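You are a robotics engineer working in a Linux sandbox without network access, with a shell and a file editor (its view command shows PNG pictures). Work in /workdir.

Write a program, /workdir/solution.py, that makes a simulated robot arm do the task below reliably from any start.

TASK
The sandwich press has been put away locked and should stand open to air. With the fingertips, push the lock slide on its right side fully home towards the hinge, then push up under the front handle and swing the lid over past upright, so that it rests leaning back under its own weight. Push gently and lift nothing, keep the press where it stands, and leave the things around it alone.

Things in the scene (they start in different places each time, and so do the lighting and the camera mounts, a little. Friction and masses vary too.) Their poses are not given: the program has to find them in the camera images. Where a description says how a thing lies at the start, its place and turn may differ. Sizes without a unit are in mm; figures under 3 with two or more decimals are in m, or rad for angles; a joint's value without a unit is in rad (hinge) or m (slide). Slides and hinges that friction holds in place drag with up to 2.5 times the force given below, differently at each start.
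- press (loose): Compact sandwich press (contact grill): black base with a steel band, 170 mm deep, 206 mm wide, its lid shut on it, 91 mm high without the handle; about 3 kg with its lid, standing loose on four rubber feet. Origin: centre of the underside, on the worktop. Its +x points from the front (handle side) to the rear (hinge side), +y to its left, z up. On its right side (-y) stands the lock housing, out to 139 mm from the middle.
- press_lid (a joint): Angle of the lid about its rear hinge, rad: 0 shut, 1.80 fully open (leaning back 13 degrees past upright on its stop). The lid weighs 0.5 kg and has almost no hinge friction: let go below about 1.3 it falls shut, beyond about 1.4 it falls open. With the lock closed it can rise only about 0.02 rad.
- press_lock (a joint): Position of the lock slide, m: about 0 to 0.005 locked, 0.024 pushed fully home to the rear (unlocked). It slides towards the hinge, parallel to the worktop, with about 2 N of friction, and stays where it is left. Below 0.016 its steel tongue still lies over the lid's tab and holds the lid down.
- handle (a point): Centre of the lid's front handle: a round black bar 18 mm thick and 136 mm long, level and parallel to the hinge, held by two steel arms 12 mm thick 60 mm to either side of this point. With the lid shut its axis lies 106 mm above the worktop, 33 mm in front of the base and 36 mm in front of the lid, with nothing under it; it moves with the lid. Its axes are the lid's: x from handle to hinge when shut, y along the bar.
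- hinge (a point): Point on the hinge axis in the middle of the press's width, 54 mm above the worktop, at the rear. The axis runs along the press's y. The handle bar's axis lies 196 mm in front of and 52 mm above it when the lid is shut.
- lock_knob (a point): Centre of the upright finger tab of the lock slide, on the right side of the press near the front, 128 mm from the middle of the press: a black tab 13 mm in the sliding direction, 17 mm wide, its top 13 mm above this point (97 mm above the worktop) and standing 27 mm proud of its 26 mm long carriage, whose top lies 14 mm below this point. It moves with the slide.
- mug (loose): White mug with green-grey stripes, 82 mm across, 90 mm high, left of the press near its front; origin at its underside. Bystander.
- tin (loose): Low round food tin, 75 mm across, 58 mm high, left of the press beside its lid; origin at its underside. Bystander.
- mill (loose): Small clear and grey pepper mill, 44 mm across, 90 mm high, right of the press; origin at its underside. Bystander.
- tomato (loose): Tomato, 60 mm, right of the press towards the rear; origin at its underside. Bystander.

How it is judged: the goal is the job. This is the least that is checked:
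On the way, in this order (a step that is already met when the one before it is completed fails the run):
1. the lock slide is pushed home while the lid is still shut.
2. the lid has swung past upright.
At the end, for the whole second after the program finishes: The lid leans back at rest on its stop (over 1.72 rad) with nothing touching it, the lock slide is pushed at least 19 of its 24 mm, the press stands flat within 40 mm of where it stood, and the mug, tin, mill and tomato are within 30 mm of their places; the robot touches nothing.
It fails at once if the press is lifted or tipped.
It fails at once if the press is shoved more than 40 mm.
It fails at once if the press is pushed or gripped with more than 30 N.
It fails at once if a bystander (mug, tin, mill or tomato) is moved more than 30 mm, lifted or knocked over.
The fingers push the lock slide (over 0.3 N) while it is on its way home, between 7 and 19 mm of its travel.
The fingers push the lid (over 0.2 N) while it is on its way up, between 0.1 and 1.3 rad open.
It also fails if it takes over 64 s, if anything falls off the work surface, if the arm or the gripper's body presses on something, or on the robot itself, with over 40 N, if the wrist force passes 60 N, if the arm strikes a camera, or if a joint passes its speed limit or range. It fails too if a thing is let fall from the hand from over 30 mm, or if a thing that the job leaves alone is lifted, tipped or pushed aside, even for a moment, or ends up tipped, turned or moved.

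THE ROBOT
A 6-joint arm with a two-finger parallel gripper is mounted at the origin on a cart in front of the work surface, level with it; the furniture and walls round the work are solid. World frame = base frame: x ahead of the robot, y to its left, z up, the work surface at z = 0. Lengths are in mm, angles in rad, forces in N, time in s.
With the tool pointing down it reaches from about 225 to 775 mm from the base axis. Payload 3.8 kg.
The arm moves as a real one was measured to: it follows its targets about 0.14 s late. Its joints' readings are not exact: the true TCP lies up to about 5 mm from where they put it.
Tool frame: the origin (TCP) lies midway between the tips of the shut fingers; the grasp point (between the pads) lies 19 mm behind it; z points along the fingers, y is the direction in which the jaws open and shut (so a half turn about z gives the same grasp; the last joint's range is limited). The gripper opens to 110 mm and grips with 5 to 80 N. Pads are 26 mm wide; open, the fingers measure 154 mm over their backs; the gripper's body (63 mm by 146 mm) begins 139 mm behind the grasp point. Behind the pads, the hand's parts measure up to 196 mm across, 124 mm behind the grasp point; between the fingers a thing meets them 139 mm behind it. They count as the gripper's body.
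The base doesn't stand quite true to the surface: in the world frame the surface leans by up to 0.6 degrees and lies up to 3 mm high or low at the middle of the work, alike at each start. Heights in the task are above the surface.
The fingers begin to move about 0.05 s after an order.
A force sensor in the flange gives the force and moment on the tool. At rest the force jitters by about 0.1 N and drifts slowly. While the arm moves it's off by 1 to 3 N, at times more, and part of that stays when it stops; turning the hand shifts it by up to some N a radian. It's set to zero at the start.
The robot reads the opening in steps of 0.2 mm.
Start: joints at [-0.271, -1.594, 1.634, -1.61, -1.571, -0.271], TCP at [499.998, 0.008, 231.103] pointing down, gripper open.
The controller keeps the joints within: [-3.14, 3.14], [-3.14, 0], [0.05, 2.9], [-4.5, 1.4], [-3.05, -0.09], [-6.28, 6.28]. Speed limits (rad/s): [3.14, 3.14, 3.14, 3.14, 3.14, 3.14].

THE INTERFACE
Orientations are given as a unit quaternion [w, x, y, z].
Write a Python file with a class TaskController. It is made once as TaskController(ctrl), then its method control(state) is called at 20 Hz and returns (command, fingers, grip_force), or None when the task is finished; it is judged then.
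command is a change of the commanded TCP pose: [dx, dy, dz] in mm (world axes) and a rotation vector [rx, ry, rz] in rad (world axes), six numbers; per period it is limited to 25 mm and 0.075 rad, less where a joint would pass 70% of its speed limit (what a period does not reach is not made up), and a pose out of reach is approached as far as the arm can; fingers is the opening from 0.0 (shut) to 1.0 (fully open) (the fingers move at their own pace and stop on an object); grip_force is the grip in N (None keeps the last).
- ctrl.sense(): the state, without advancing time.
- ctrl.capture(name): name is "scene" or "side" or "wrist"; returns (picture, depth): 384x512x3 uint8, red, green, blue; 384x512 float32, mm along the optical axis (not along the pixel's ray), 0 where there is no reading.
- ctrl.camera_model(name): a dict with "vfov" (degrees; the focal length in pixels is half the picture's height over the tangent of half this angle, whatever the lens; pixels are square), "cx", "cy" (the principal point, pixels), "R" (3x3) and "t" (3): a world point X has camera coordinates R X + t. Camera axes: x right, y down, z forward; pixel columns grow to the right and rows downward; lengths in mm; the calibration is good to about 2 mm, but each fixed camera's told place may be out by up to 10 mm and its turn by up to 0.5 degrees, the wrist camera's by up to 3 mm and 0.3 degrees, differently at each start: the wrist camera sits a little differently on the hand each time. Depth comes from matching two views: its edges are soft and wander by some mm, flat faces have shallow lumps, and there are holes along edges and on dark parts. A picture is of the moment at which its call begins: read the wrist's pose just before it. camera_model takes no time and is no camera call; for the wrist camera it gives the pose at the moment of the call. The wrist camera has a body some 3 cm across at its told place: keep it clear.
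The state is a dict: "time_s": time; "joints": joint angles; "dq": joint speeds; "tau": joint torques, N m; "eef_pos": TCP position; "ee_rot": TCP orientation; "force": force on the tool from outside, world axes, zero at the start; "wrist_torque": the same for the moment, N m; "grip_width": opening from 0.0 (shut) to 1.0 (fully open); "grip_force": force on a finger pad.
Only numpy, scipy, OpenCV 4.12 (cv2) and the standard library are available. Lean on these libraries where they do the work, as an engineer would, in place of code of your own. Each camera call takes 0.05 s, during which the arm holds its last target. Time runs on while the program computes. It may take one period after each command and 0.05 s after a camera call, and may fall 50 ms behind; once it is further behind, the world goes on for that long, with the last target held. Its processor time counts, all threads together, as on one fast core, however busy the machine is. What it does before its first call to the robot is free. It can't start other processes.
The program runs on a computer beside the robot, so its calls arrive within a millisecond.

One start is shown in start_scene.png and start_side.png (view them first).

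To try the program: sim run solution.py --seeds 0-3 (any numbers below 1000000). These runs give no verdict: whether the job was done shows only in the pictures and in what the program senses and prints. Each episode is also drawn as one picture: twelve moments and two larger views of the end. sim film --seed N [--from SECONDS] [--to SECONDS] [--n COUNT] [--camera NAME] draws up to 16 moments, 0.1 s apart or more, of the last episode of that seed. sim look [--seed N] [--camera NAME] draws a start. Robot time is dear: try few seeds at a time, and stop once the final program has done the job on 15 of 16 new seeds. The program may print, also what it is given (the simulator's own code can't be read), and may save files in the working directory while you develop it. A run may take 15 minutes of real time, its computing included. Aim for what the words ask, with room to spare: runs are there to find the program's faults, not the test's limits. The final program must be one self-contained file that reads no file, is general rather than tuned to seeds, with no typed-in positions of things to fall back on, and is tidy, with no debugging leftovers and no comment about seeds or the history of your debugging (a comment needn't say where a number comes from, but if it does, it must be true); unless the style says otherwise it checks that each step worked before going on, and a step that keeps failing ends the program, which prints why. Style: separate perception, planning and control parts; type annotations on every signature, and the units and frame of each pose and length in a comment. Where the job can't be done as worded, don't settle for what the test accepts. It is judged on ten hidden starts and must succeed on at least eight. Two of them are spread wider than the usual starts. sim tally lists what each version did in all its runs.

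View /workdir/start_scene.png

View /workdir/start_side.png

```bash
cd /workdir; ls -la; sim --help; sim run --help; sim film --help; sim look --help; python3 -V; nproc
```

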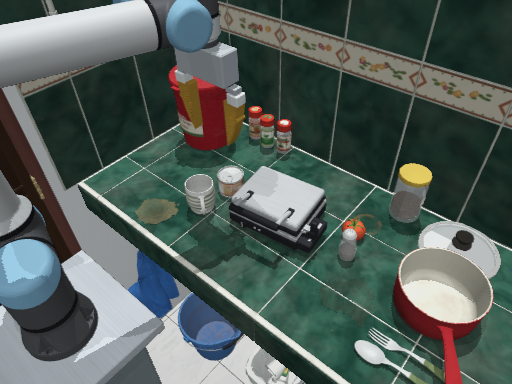

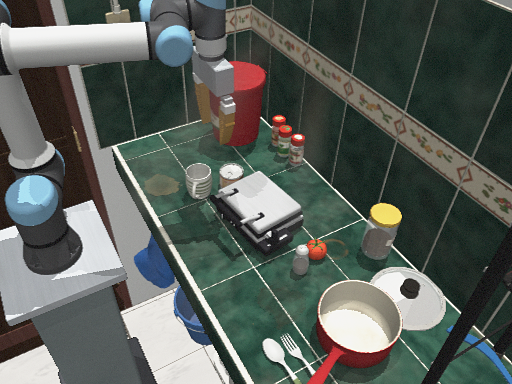

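```text
total 660
drwxr-xr-x  3 agent agent   4096 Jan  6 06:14 .
drwxr-xr-x 23 root  root    4096 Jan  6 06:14 ..
drwxr-xr-x  2 agent agent   4096 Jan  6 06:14 pics
-rw-r--r--  1 agent agent 289953 Jan  1  1970 start_scene.png
-rw-r--r--  1 agent agent 372722 Jan  1  1970 start_side.png
usage: sim [-h] {run,look,film,tally} ...

positional arguments:
  {run,look,film,tally}

options:
  -h, --help            show this help message and exit
usage: sim run [-h] [--seeds SEEDS] [--film] program

positional arguments:
  program

options:
  -h, --help     show this help message and exit
  --seeds SEEDS
  --film
usage: sim film [-h] [--seed SEED] [--from START] [--to STOP] [--n N]
                [--camera CAMERA]

options:
  -h, --help       show this help message and exit
  --seed SEED
  --from START
  --to STOP
  --n N
  --camera CAMERA
usage: sim look [-h] [--seed SEED] [--camera CAMERA]

options:
  -h, --help       show this help message and exit
  --seed SEED
  --camera CAMERA
Python 3.13.15
4
```

```bash
cd /workdir; mkdir -p data; cat > grab.py <<'E'
import numpy as np, pickle, time, os, glob
class TaskController:
    def __init__(s, ctrl):
        s.c=ctrl
    def control(s, st):
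        d={'state':st}
        for n in ('scene','side','wrist'):
            m=s.c.camera_model(n); im,dp=s.c.capture(n); d[n]=(im,dp,m)
        k=len(glob.glob('/workdir/data/g*.pkl'))
        pickle.dump(d,open('/workdir/data/g%02d.pkl'%k,'wb'))
        if k==0: print(st, {n:d[n][2] for n in ('scene','side','wrist')})
        return None
E
sim run grab.py --seeds 0-7; ls data pics; python3 -c "import matplotlib"
```

```text
seed 0: ran (1.45 s)
  peaks (forces smoothed over 0.04 s; joint_speed as a share of its limit): {'wrist_N': 0.03, 'joint_speed': 0.0}
  printed:
    {'time_s': 0.0, 'joints': array([-0.27132 , -1.594308,  1.633836, -1.610292, -1.5708  , -0.271344]), 'dq': array([ 5.77537524e-04, -7.07541856e-04, -1.84629881e-03, -3.82455443e-04,
           -1.70747133e-03,  9.74974804e-05]), 'tau': array([ 1.89093014e-01, -2.36936586e+01, -2.45408416e+01, -2.82931027e+00,
           -1.85629200e-02,  1.16159882e-02]), 'eef_pos': array([4.99982098e+02, 1.92361184e-03, 2.31088362e+02]), 'ee_rot': array([-1.60642925e-05, -1.20000297e-05,  1.00000000e+00,  2.56262204e-06]), 'force': array([0., 0., 0.]), 'wrist_torque': array([-4.95534687e-05, -6.97233136e-04,  4.21763575e-04]), 'grip_force': 0.0, 'grip_width': 1.0003981900452488} {'scene': {'vfov': 49.9268512395451, 'cx': 258.3708258960519, 'cy': 192.5298270069437, 'R': array([[ 0.61977912, -0.78450301, -0.02070924],
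           [-0.55254953, -0.41748643, -0.72138346],
           [ 0.55728167,  0.45854129, -0.69222614]]), 't': array([-432.85299919,  280.65948085,  904.94296881])}, 'side': {'vfov': 44.59382992119819, 'cx': 248.23116641796773, 'cy': 191.45926114694063, 'R': array([[ 0.83918802, -0.54367248, -0.01355401],
           [-0.38011839, -0.56854497, -0.72956606],
           [ 0.38893892,  0.61739522, -0.68377603]]), 't': array([-510.27946912,  174.34711776, 1262.78909623])}, 'wrist': {'vfov': 52.89911192017517, 'cx': 256.03875498931757, 'cy': 190.22106930714622, 'R': array([[ 5.79795597e-04, -9.99999644e-01,  6.12556030e-04],
           [-9.68960575e-01, -4.10366206e-04,  2.47214960e-01],
           [-2.47214620e-01, -7.36876788e-04, -9.68960468e-01]]), 't': array([ -2.78854246, 451.93590788, 582.37018474])}}
seed 1: ran (1.45 s)
  peaks (forces smoothed over 0.04 s; joint_speed as a share of its limit): {'wrist_N': 0.03, 'joint_speed': 0.0}
seed 2: ran (1.45 s)
  peaks (forces smoothed over 0.04 s; joint_speed as a share of its limit): {'wrist_N': 0.03, 'joint_speed': 0.0}
seed 3: ran (1.45 s)
  peaks (forces smoothed over 0.04 s; joint_speed as a share of its limit): {'wrist_N': 0.03, 'joint_speed': 0.0}
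seed 4: ran (1.45 s)
  peaks (forces smoothed over 0.04 s; joint_speed as a share of its limit): {'wrist_N': 0.03, 'joint_speed': 0.0}
seed 5: ran (1.45 s)
  peaks (forces smoothed over 0.04 s; joint_speed as a share of its limit): {'wrist_N': 0.03, 'joint_speed': 0.0}
seed 6: ran (1.45 s)
  peaks (forces smoothed over 0.04 s; joint_speed as a share of its limit): {'wrist_N': 0.03, 'joint_speed': 0.0}
seed 7: ran (1.45 s)
  peaks (forces smoothed over 0.04 s; joint_speed as a share of its limit): {'wrist_N': 0.03, 'joint_speed': 0.0}
8 run
data:
g00.pkl
g01.pkl
g02.pkl
g03.pkl
g04.pkl
g05.pkl
g06.pkl
g07.pkl

pics:
Traceback (most recent call last):
  File "<string>", line 1, in <module>
    import matplotlib
ModuleNotFoundError: No module named 'matplotlib'
```

```bash
cd /workdir; cat > v.py <<'E'
import pickle,numpy as np,cv2
D=[pickle.load(open('data/g%02d.pkl'%k,'rb')) for k in range(8)]
def cloud(dp,m):
    f=192/np.tan(np.radians(m['vfov'])/2)
    v,u=np.mgrid[:384,:512]
    P=np.stack([(u-m['cx'])/f*dp,(v-m['cy'])/f*dp,dp],-1)
    return (P-m['t'])@m['R']
if __name__=='__main__':
  for n in ('scene','wrist'):
    ims=[d[n][0][...,::-1] for d in D]
    cv2.imwrite(f'pics/{n}.png',np.vstack([np.hstack(ims[:4]),np.hstack(ims[4:])]))
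  rows=[]
  for d in D[:4]:
    r=[]
    for n in ('scene','side','wrist'):
        im,dp,m=d[n]; W=cloud(dp,m)[dp>0]
        H=np.full((500,500),-20.)
        i=((900-W[:,0])/1.5).astype(int); j=((375-W[:,1])/1.5).astype(int)
        k=(i>=0)&(i<500)&(j>=0)&(j<500)&(W[:,2]<200)
        np.maximum.at(H,(i[k],j[k]),W[k,2])
        r.append(cv2.applyColorMap(np.clip((H+20)/160*255,0,255).astype(np.uint8),cv2.COLORMAP_TURBO))
    rows.append(np.vstack(r))
  cv2.imwrite('pics/h.png',np.hstack(rows))
  for n in ('scene','side','wrist'):
    m=D[0][n][2];print(n,-m['R'].T@m['t'])
E
python3 v.py
```

View /workdir/pics/scene.png

View /workdir/pics/wrist.png

View /workdir/pics/h.png

```text
scene [ -80.95661087 -637.35667175  819.92422822]
side [   3.34512744 -957.94067826  983.74632029]
wrist [581.88011792  -2.17394717 452.57007766]
```

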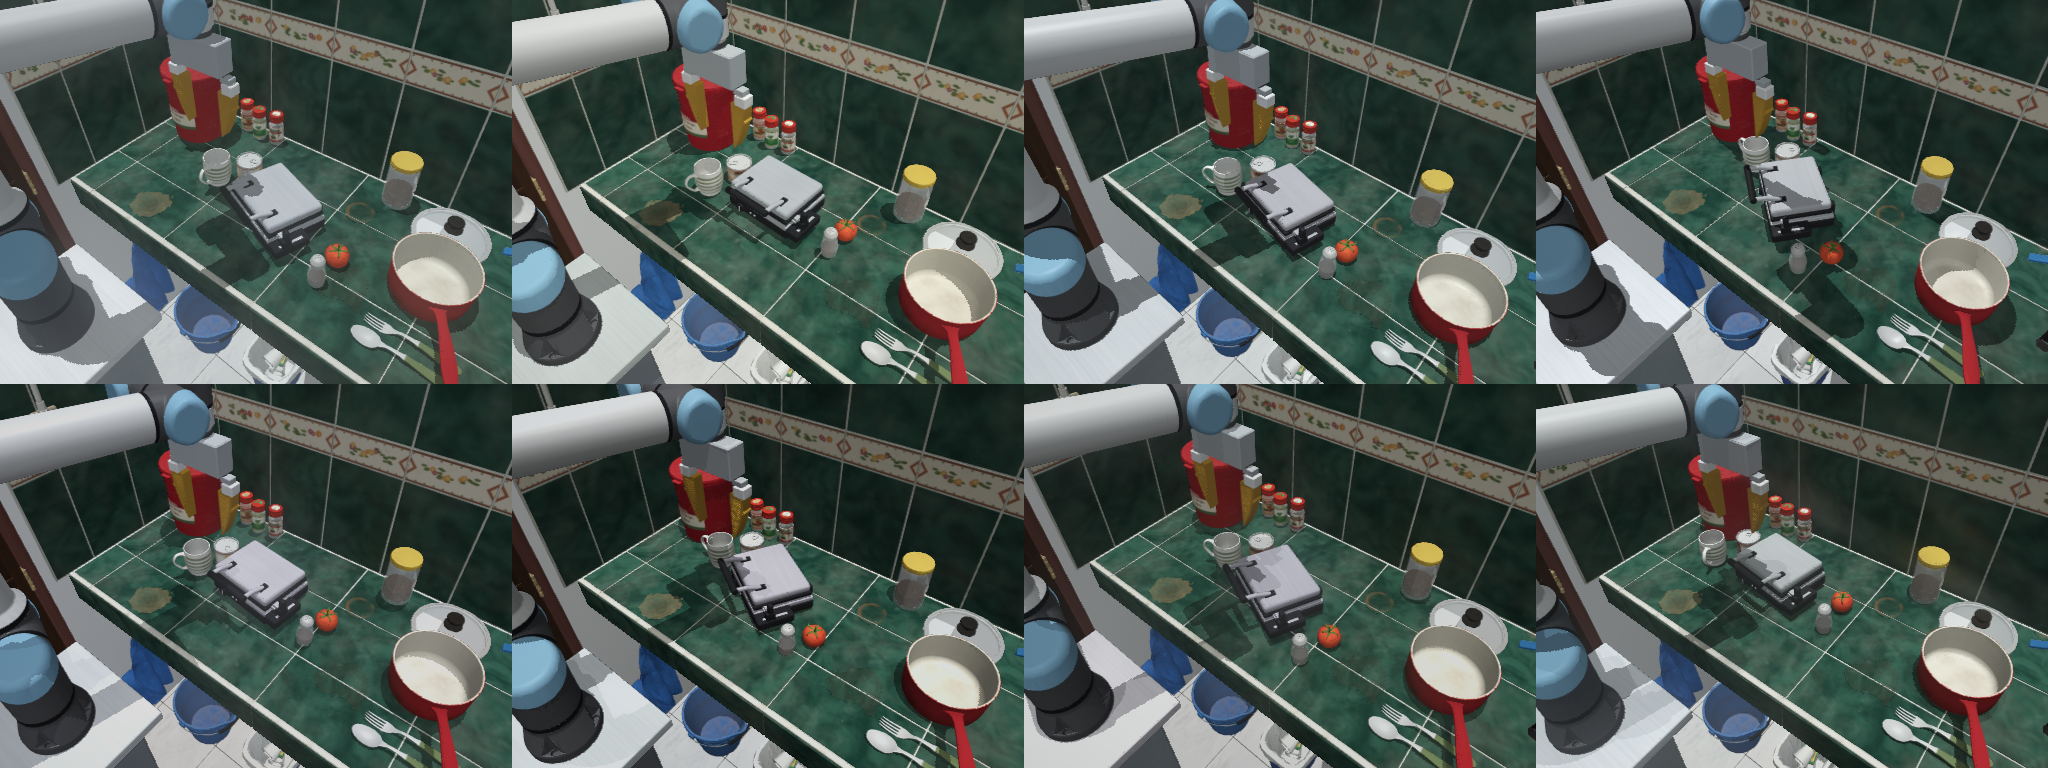

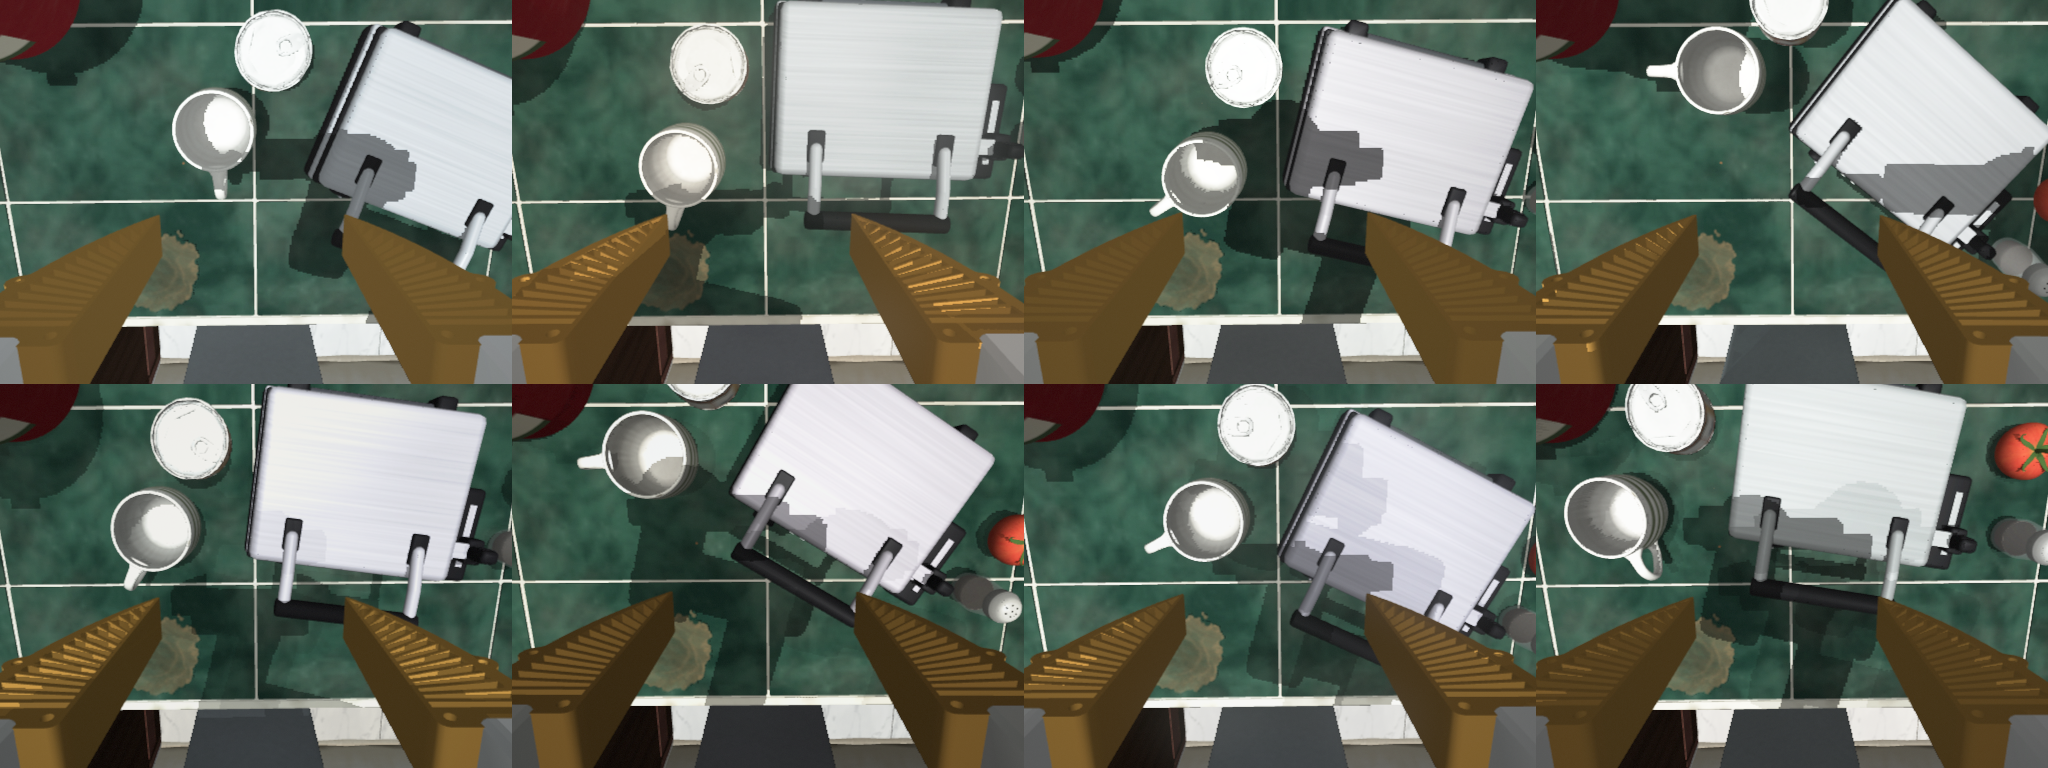

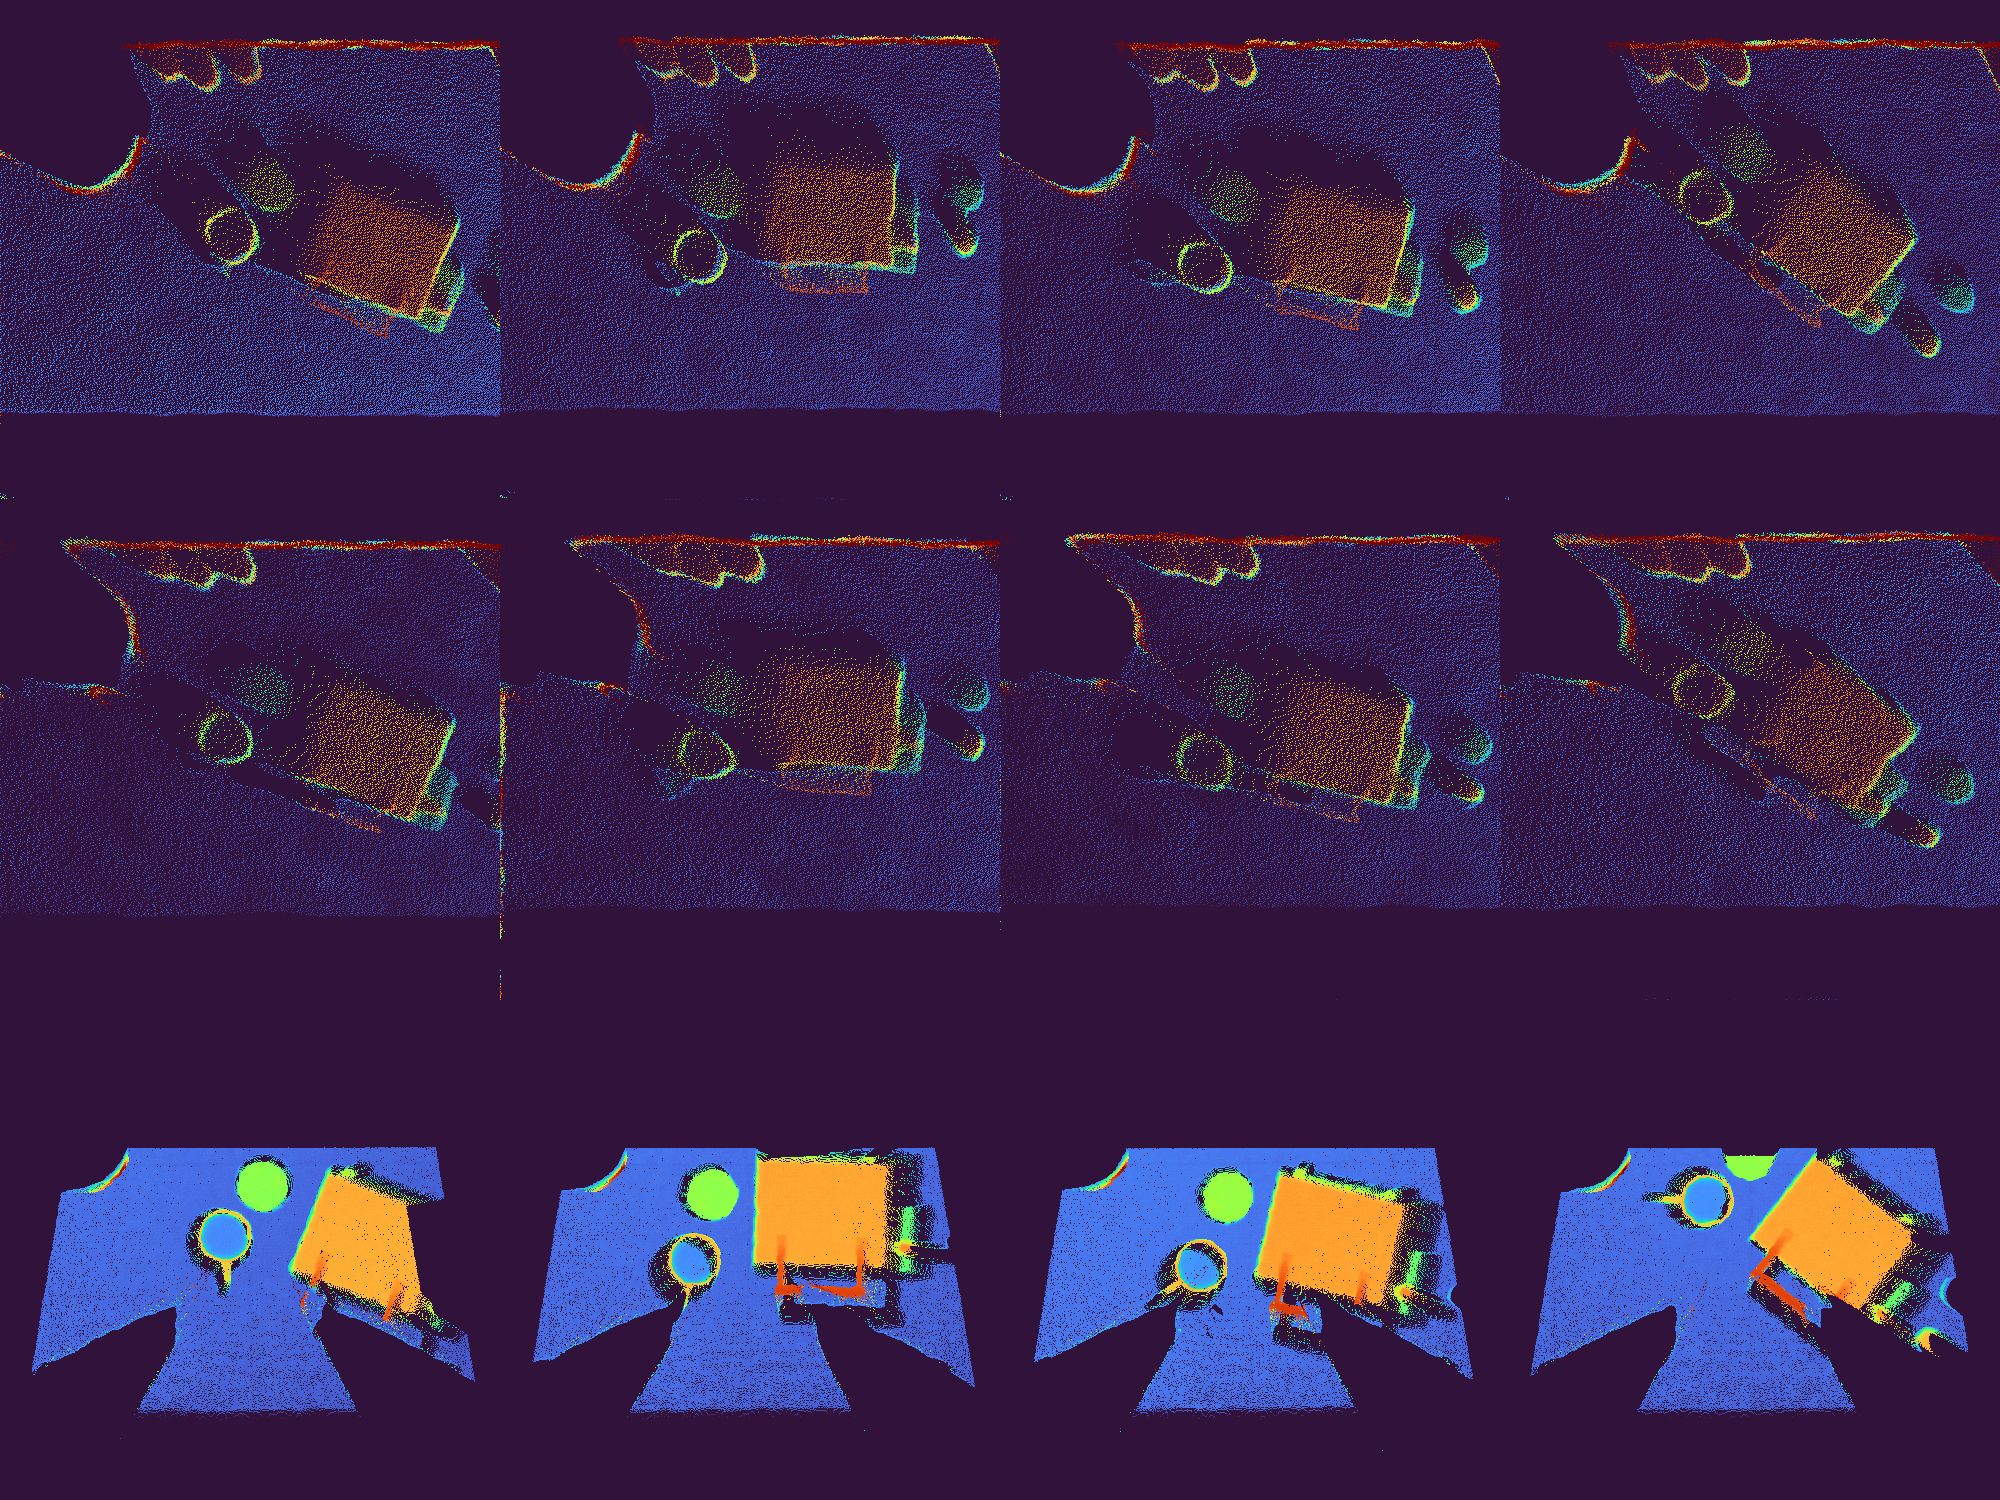

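```bash
cd /workdir; cat > kin.py <<'E'
import numpy as np
from scipy.spatial.transform import Rotation as Ro
D1,A2,A3,D4,D5,D6=162.5,425.,392.2,133.3,99.7,99.6+241
def ik(p,R):
    z=R[:,2]; w=p-D6*z; r=np.hypot(*w[:2])
    if r<D4: return None
    q1=np.arctan2(w[1],w[0])-np.arcsin(D4/r)
    e=np.array([np.cos(q1),np.sin(q1),0]); n=np.array([-np.sin(q1),np.cos(q1),0])
    a=np.cross(z,n); s=np.linalg.norm(a); a/=s
    j4=w-D5*a
    u,v=j4@e,j4[2]-D1
    c=(u*u+v*v-A2**2-A3**2)/(2*A2*A3)
    if abs(c)>1: return None
    q3=np.arccos(c); q2=-np.arctan2(v,u)-np.arctan2(A3*np.sin(q3),A2+A3*c)
    q4=-np.pi/2-np.arctan2(a[2],a@e)-q2-q3
    return np.array([q1,q2,q3,q4,-np.arccos(z@n),r])
if __name__=='__main__':
    np.set_printoptions(precision=2,suppress=True)
    print(ik(np.array([500,0,231.1]),np.diag([-1.,1,-1])))
    for hx,hy,yaw in [(423,-105,-.25),(465,-105,0),(457,-52,-.7),(390,-80,-.3)]:
      print(hx,hy,yaw)
      Rp=Ro.from_euler('z',yaw).as_matrix()
      for pit in (40,45,50,55,60):
        o=[]
        for b in (-35,-20,0,20,35):
            a=np.radians(pit);B=np.radians(b)
            z=Rp@np.array([np.cos(a)*np.cos(B),np.sin(B),-np.sin(a)*np.cos(B)])
            q=ik(np.array([hx,hy,95.])-35*z,np.c_[z,z,z])
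            o.append('      none      ' if q is None else 'q3 %.2f r%3.0f q2 %.2f q5 %.2f'%(q[2],q[5],q[1],q[4]))
        print(pit,' | '.join(o))
E
python3 kin.py
cat > grab2.py <<'E'
import numpy as np, pickle, glob
from scipy.spatial.transform import Rotation as Ro
class TaskController:
    def __init__(s, ctrl):
        s.c=ctrl; s.g=s.run(); s.out=[]
    def control(s, st):
        s.st=st
        return next(s.g,None)
    def go(s,p,R,f,T):
        p0,R0=s.p,s.R; n=int(T*20); rv=(R*R0.inv()).as_rotvec(); u0=0
        for i in range(1,n+1):
            u=(1-np.cos(np.pi*i/n))/2
            yield np.r_[(p-p0)*(u-u0),rv*(u-u0)],f,10
            u0=u
        s.p,s.R=p,R
        for i in range(12): yield np.zeros(6),f,10
        d={'state':s.st}
        for n in ('wrist','scene','side'):
            m=s.c.camera_model(n); im,dp=s.c.capture(n); d[n]=(im,dp,m)
        s.out.append(d); print(s.st['time_s'],s.st['eef_pos']-p,s.st['force'],s.st['joints'],s.st['grip_width'])
    def run(s):
        s.p=s.st['eef_pos'].copy(); R0=s.R=Ro.from_quat(s.st['ee_rot'],scalar_first=True)
        Rz=lambda a:Ro.from_euler('z',a)
        yield from s.go(np.array([500,-150,231.]),R0,1.,1.5)
        yield from s.go(np.array([520,-150,200.]),Rz(-np.pi/2-.25)*R0,1.,2)
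        yield from s.go(np.array([440,-240,140.]),Rz(-np.pi/2-.25)*R0,0.,2)
        yield from s.go(np.array([350,-400,140.]),Rz(-.7)*R0,0.,2)
        yield from s.go(np.array([350,-400,140.]),Rz(.87)*R0,0.,2)
        pickle.dump(s.out,open('/workdir/data/e.pkl','wb'))
E
sim run grab2.py --seeds 2
cat > v2.py <<'E'
from v import *
E=pickle.load(open('data/e.pkl','rb'))
ims=[cv2.resize(E[k]['wrist'][0][...,::-1],None,fx=2,fy=2,interpolation=cv2.INTER_CUBIC) for k in (1,2)]
dp=[cv2.resize(cv2.applyColorMap(np.clip(cloud(*E[k]['wrist'][1:])[...,2]*1.2+20,0,255).astype(np.uint8)*(E[k]['wrist'][1]>0),cv2.COLORMAP_TURBO),None,fx=2,fy=2,interpolation=0) for k in (1,2)]
cv2.imwrite('pics/a.png',np.vstack([np.hstack(ims),np.hstack(dp)]))
cv2.imwrite('pics/b.png',np.vstack([np.hstack([cv2.resize(E[k][n][0][...,::-1],None,fx=2,fy=2,interpolation=cv2.INTER_CUBIC) for k in (3,4)]) for n in ('scene','side')]))
E
python3 v2.py
```

View /workdir/pics/a.png

View /workdir/pics/b.png

```text
[ -0.27  -1.59   1.63  -1.61  -1.57 500.  ]
423 -105 -0.25
40 q3 2.66 r296 q2 -1.54 q5 -2.43 | q3 2.83 r211 q2 -1.86 q5 -1.91 | q3 2.84 r148 q2 -2.91 q5 -0.82 | q3 2.66 r208 q2 -2.41 q5 -0.68 | q3 2.50 r292 q2 -1.94 q5 -0.70
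45 q3 2.61 r309 q2 -1.63 q5 -2.39 | q3 2.76 r228 q2 -1.95 q5 -1.91 | q3 2.79 r170 q2 -2.59 q5 -0.99 | q3 2.62 r225 q2 -2.34 q5 -0.74 | q3 2.46 r305 q2 -1.94 q5 -0.74
50 q3 2.55 r323 q2 -1.68 q5 -2.36 | q3 2.68 r247 q2 -1.98 q5 -1.91 | q3 2.71 r194 q2 -2.42 q5 -1.12 | q3 2.57 r244 q2 -2.26 q5 -0.81 | q3 2.41 r319 q2 -1.92 q5 -0.78
55 q3 2.49 r339 q2 -1.71 q5 -2.33 | q3 2.59 r268 q2 -1.98 q5 -1.92 | q3 2.63 r220 q2 -2.30 q5 -1.22 | q3 2.50 r265 q2 -2.18 q5 -0.88 | q3 2.36 r335 q2 -1.89 q5 -0.82
60 q3 2.42 r357 q2 -1.72 q5 -2.30 | q3 2.51 r291 q2 -1.96 q5 -1.92 | q3 2.54 r248 q2 -2.20 q5 -1.30 | q3 2.44 r288 q2 -2.10 q5 -0.95 | q3 2.31 r353 q2 -1.85 q5 -0.87
465 -105 0
40 q3 2.75 r255 q2 -1.49 q5 -2.10 | q3 2.87 r196 q2 -1.92 q5 -1.42 | q3 2.78 r206 q2 -2.31 q5 -0.76 | q3 2.51 r304 q2 -1.94 q5 -0.68 | q3 2.27 r394 q2 -1.63 q5 -0.71
45 q3 2.69 r271 q2 -1.60 q5 -2.11 | q3 2.78 r217 q2 -1.97 q5 -1.51 | q3 2.70 r225 q2 -2.22 q5 -0.88 | q3 2.46 r318 q2 -1.93 q5 -0.74 | q3 2.23 r405 q2 -1.63 q5 -0.75
50 q3 2.63 r289 q2 -1.67 q5 -2.12 | q3 2.69 r239 q2 -1.98 q5 -1.59 | q3 2.62 r247 q2 -2.15 q5 -1.00 | q3 2.40 r333 q2 -1.90 q5 -0.81 | q3 2.19 r417 q2 -1.63 q5 -0.80
55 q3 2.56 r309 q2 -1.70 q5 -2.13 | q3 2.61 r264 q2 -1.97 q5 -1.65 | q3 2.53 r271 q2 -2.09 q5 -1.10 | q3 2.33 r351 q2 -1.87 q5 -0.88 | q3 2.14 r431 q2 -1.62 q5 -0.85
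60 q3 2.49 r330 q2 -1.72 q5 -2.14 | q3 2.52 r289 q2 -1.94 q5 -1.70 | q3 2.45 r296 q2 -2.02 q5 -1.19 | q3 2.26 r371 q2 -1.83 q5 -0.95 | q3 2.08 r447 q2 -1.60 q5 -0.90
457 -52 -0.7
40 q3 2.10 r493 q2 -1.37 q5 -2.57 | q3 2.37 r399 q2 -1.54 q5 -2.47 | q3 2.67 r272 q2 -1.75 q5 -2.09 | q3 2.93 r169 q2 -2.24 q5 -1.17 | q3 2.84 r152 q2 -2.93 q5 -0.56
45 q3 2.06 r498 q2 -1.39 q5 -2.50 | q3 2.32 r406 q2 -1.58 q5 -2.39 | q3 2.61 r280 q2 -1.84 q5 -2.01 | q3 2.84 r184 q2 -2.28 q5 -1.18 | q3 2.82 r170 q2 -2.68 q5 -0.63
50 q3 2.02 r505 q2 -1.40 q5 -2.44 | q3 2.27 r414 q2 -1.61 q5 -2.32 | q3 2.55 r291 q2 -1.89 q5 -1.94 | q3 2.76 r201 q2 -2.27 q5 -1.19 | q3 2.78 r189 q2 -2.50 q5 -0.70
55 q3 1.98 r513 q2 -1.41 q5 -2.38 | q3 2.21 r424 q2 -1.62 q5 -2.25 | q3 2.48 r305 q2 -1.91 q5 -1.87 | q3 2.68 r220 q2 -2.23 q5 -1.20 | q3 2.71 r210 q2 -2.37 q5 -0.75
60 q3 1.93 r523 q2 -1.41 q5 -2.33 | q3 2.16 r435 q2 -1.62 q5 -2.18 | q3 2.41 r321 q2 -1.91 q5 -1.81 | q3 2.60 r242 q2 -2.18 q5 -1.20 | q3 2.64 r233 q2 -2.27 q5 -0.80
390 -80 -0.3
40 q3 2.65 r301 q2 -1.63 q5 -2.53 | q3 2.84 r209 q2 -1.93 q5 -2.10 |       none       | q3 2.62 r155 q2 -2.75 q5 -0.81 | q3 2.57 r239 q2 -2.16 q5 -0.79
45 q3 2.60 r311 q2 -1.70 q5 -2.47 | q3 2.77 r222 q2 -2.02 q5 -2.06 | q3 2.74 r136 q2 -3.12 q5 -0.90 | q3 2.61 r172 q2 -2.66 q5 -0.79 | q3 2.53 r251 q2 -2.14 q5 -0.80
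50 q3 2.55 r323 q2 -1.75 q5 -2.42 | q3 2.69 r238 q2 -2.06 q5 -2.03 | q3 2.74 r160 q2 -2.73 q5 -1.12 | q3 2.59 r192 q2 -2.55 q5 -0.82 | q3 2.49 r266 q2 -2.12 q5 -0.82
55 q3 2.48 r336 q2 -1.77 q5 -2.38 | q3 2.61 r256 q2 -2.06 q5 -2.01 | q3 2.67 r185 q2 -2.52 q5 -1.24 | q3 2.55 r214 q2 -2.43 q5 -0.88 | q3 2.45 r282 q2 -2.08 q5 -0.85
60 q3 2.42 r351 q2 -1.77 q5 -2.33 | q3 2.53 r276 q2 -2.04 q5 -1.99 | q3 2.59 r212 q2 -2.38 q5 -1.33 | q3 2.50 r237 q2 -2.32 q5 -0.95 | q3 2.40 r300 q2 -2.03 q5 -0.89
seed 2: ran (14.55 s)
  peaks (forces smoothed over 0.04 s; joint_speed as a share of its limit): {'wrist_N': 0.48, 'joint_speed': 0.45}
  printed:
    2.1 [ 0.00335494 -0.00316661  0.0070199 ] [-0.15439346 -0.19607072 -0.10063508] [-0.551076 -1.540572  1.580112 -1.610304 -1.570776 -0.551088] 1.0003981900452488
    4.85 [ 0.00261023 -0.0024957   0.00883771] [-1.42644454 -0.33859512  0.67548751] [-0.531036 -1.488384  1.604064 -1.686444 -1.5708    1.289736] 1.0003981900452488
    7.6 [0.00095616 0.00946552 0.00956222] [-2.51566828 -0.12096837  0.4398011 ] [-0.76998  -1.557264  1.832796 -1.846284 -1.5708    1.050792] 0.004561085972850679
    10.35 [ 0.01465911 -0.01631159  0.02136281] [-0.76923037 -0.63411194 -0.53103903] [-1.106808 -1.484328  1.755744 -1.84224  -1.570812 -0.406812] 0.004561085972850679
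    13.1 [-0.00190315 -0.04289717  0.05134443] [0.06994427 1.11366523 0.27047501] [-1.106844 -1.484364  1.75572  -1.84224  -1.570836 -1.976808] 0.004561085972850679
seed 2 drawn, picture: /workdir/pics/film_9_2.png
1 run
```

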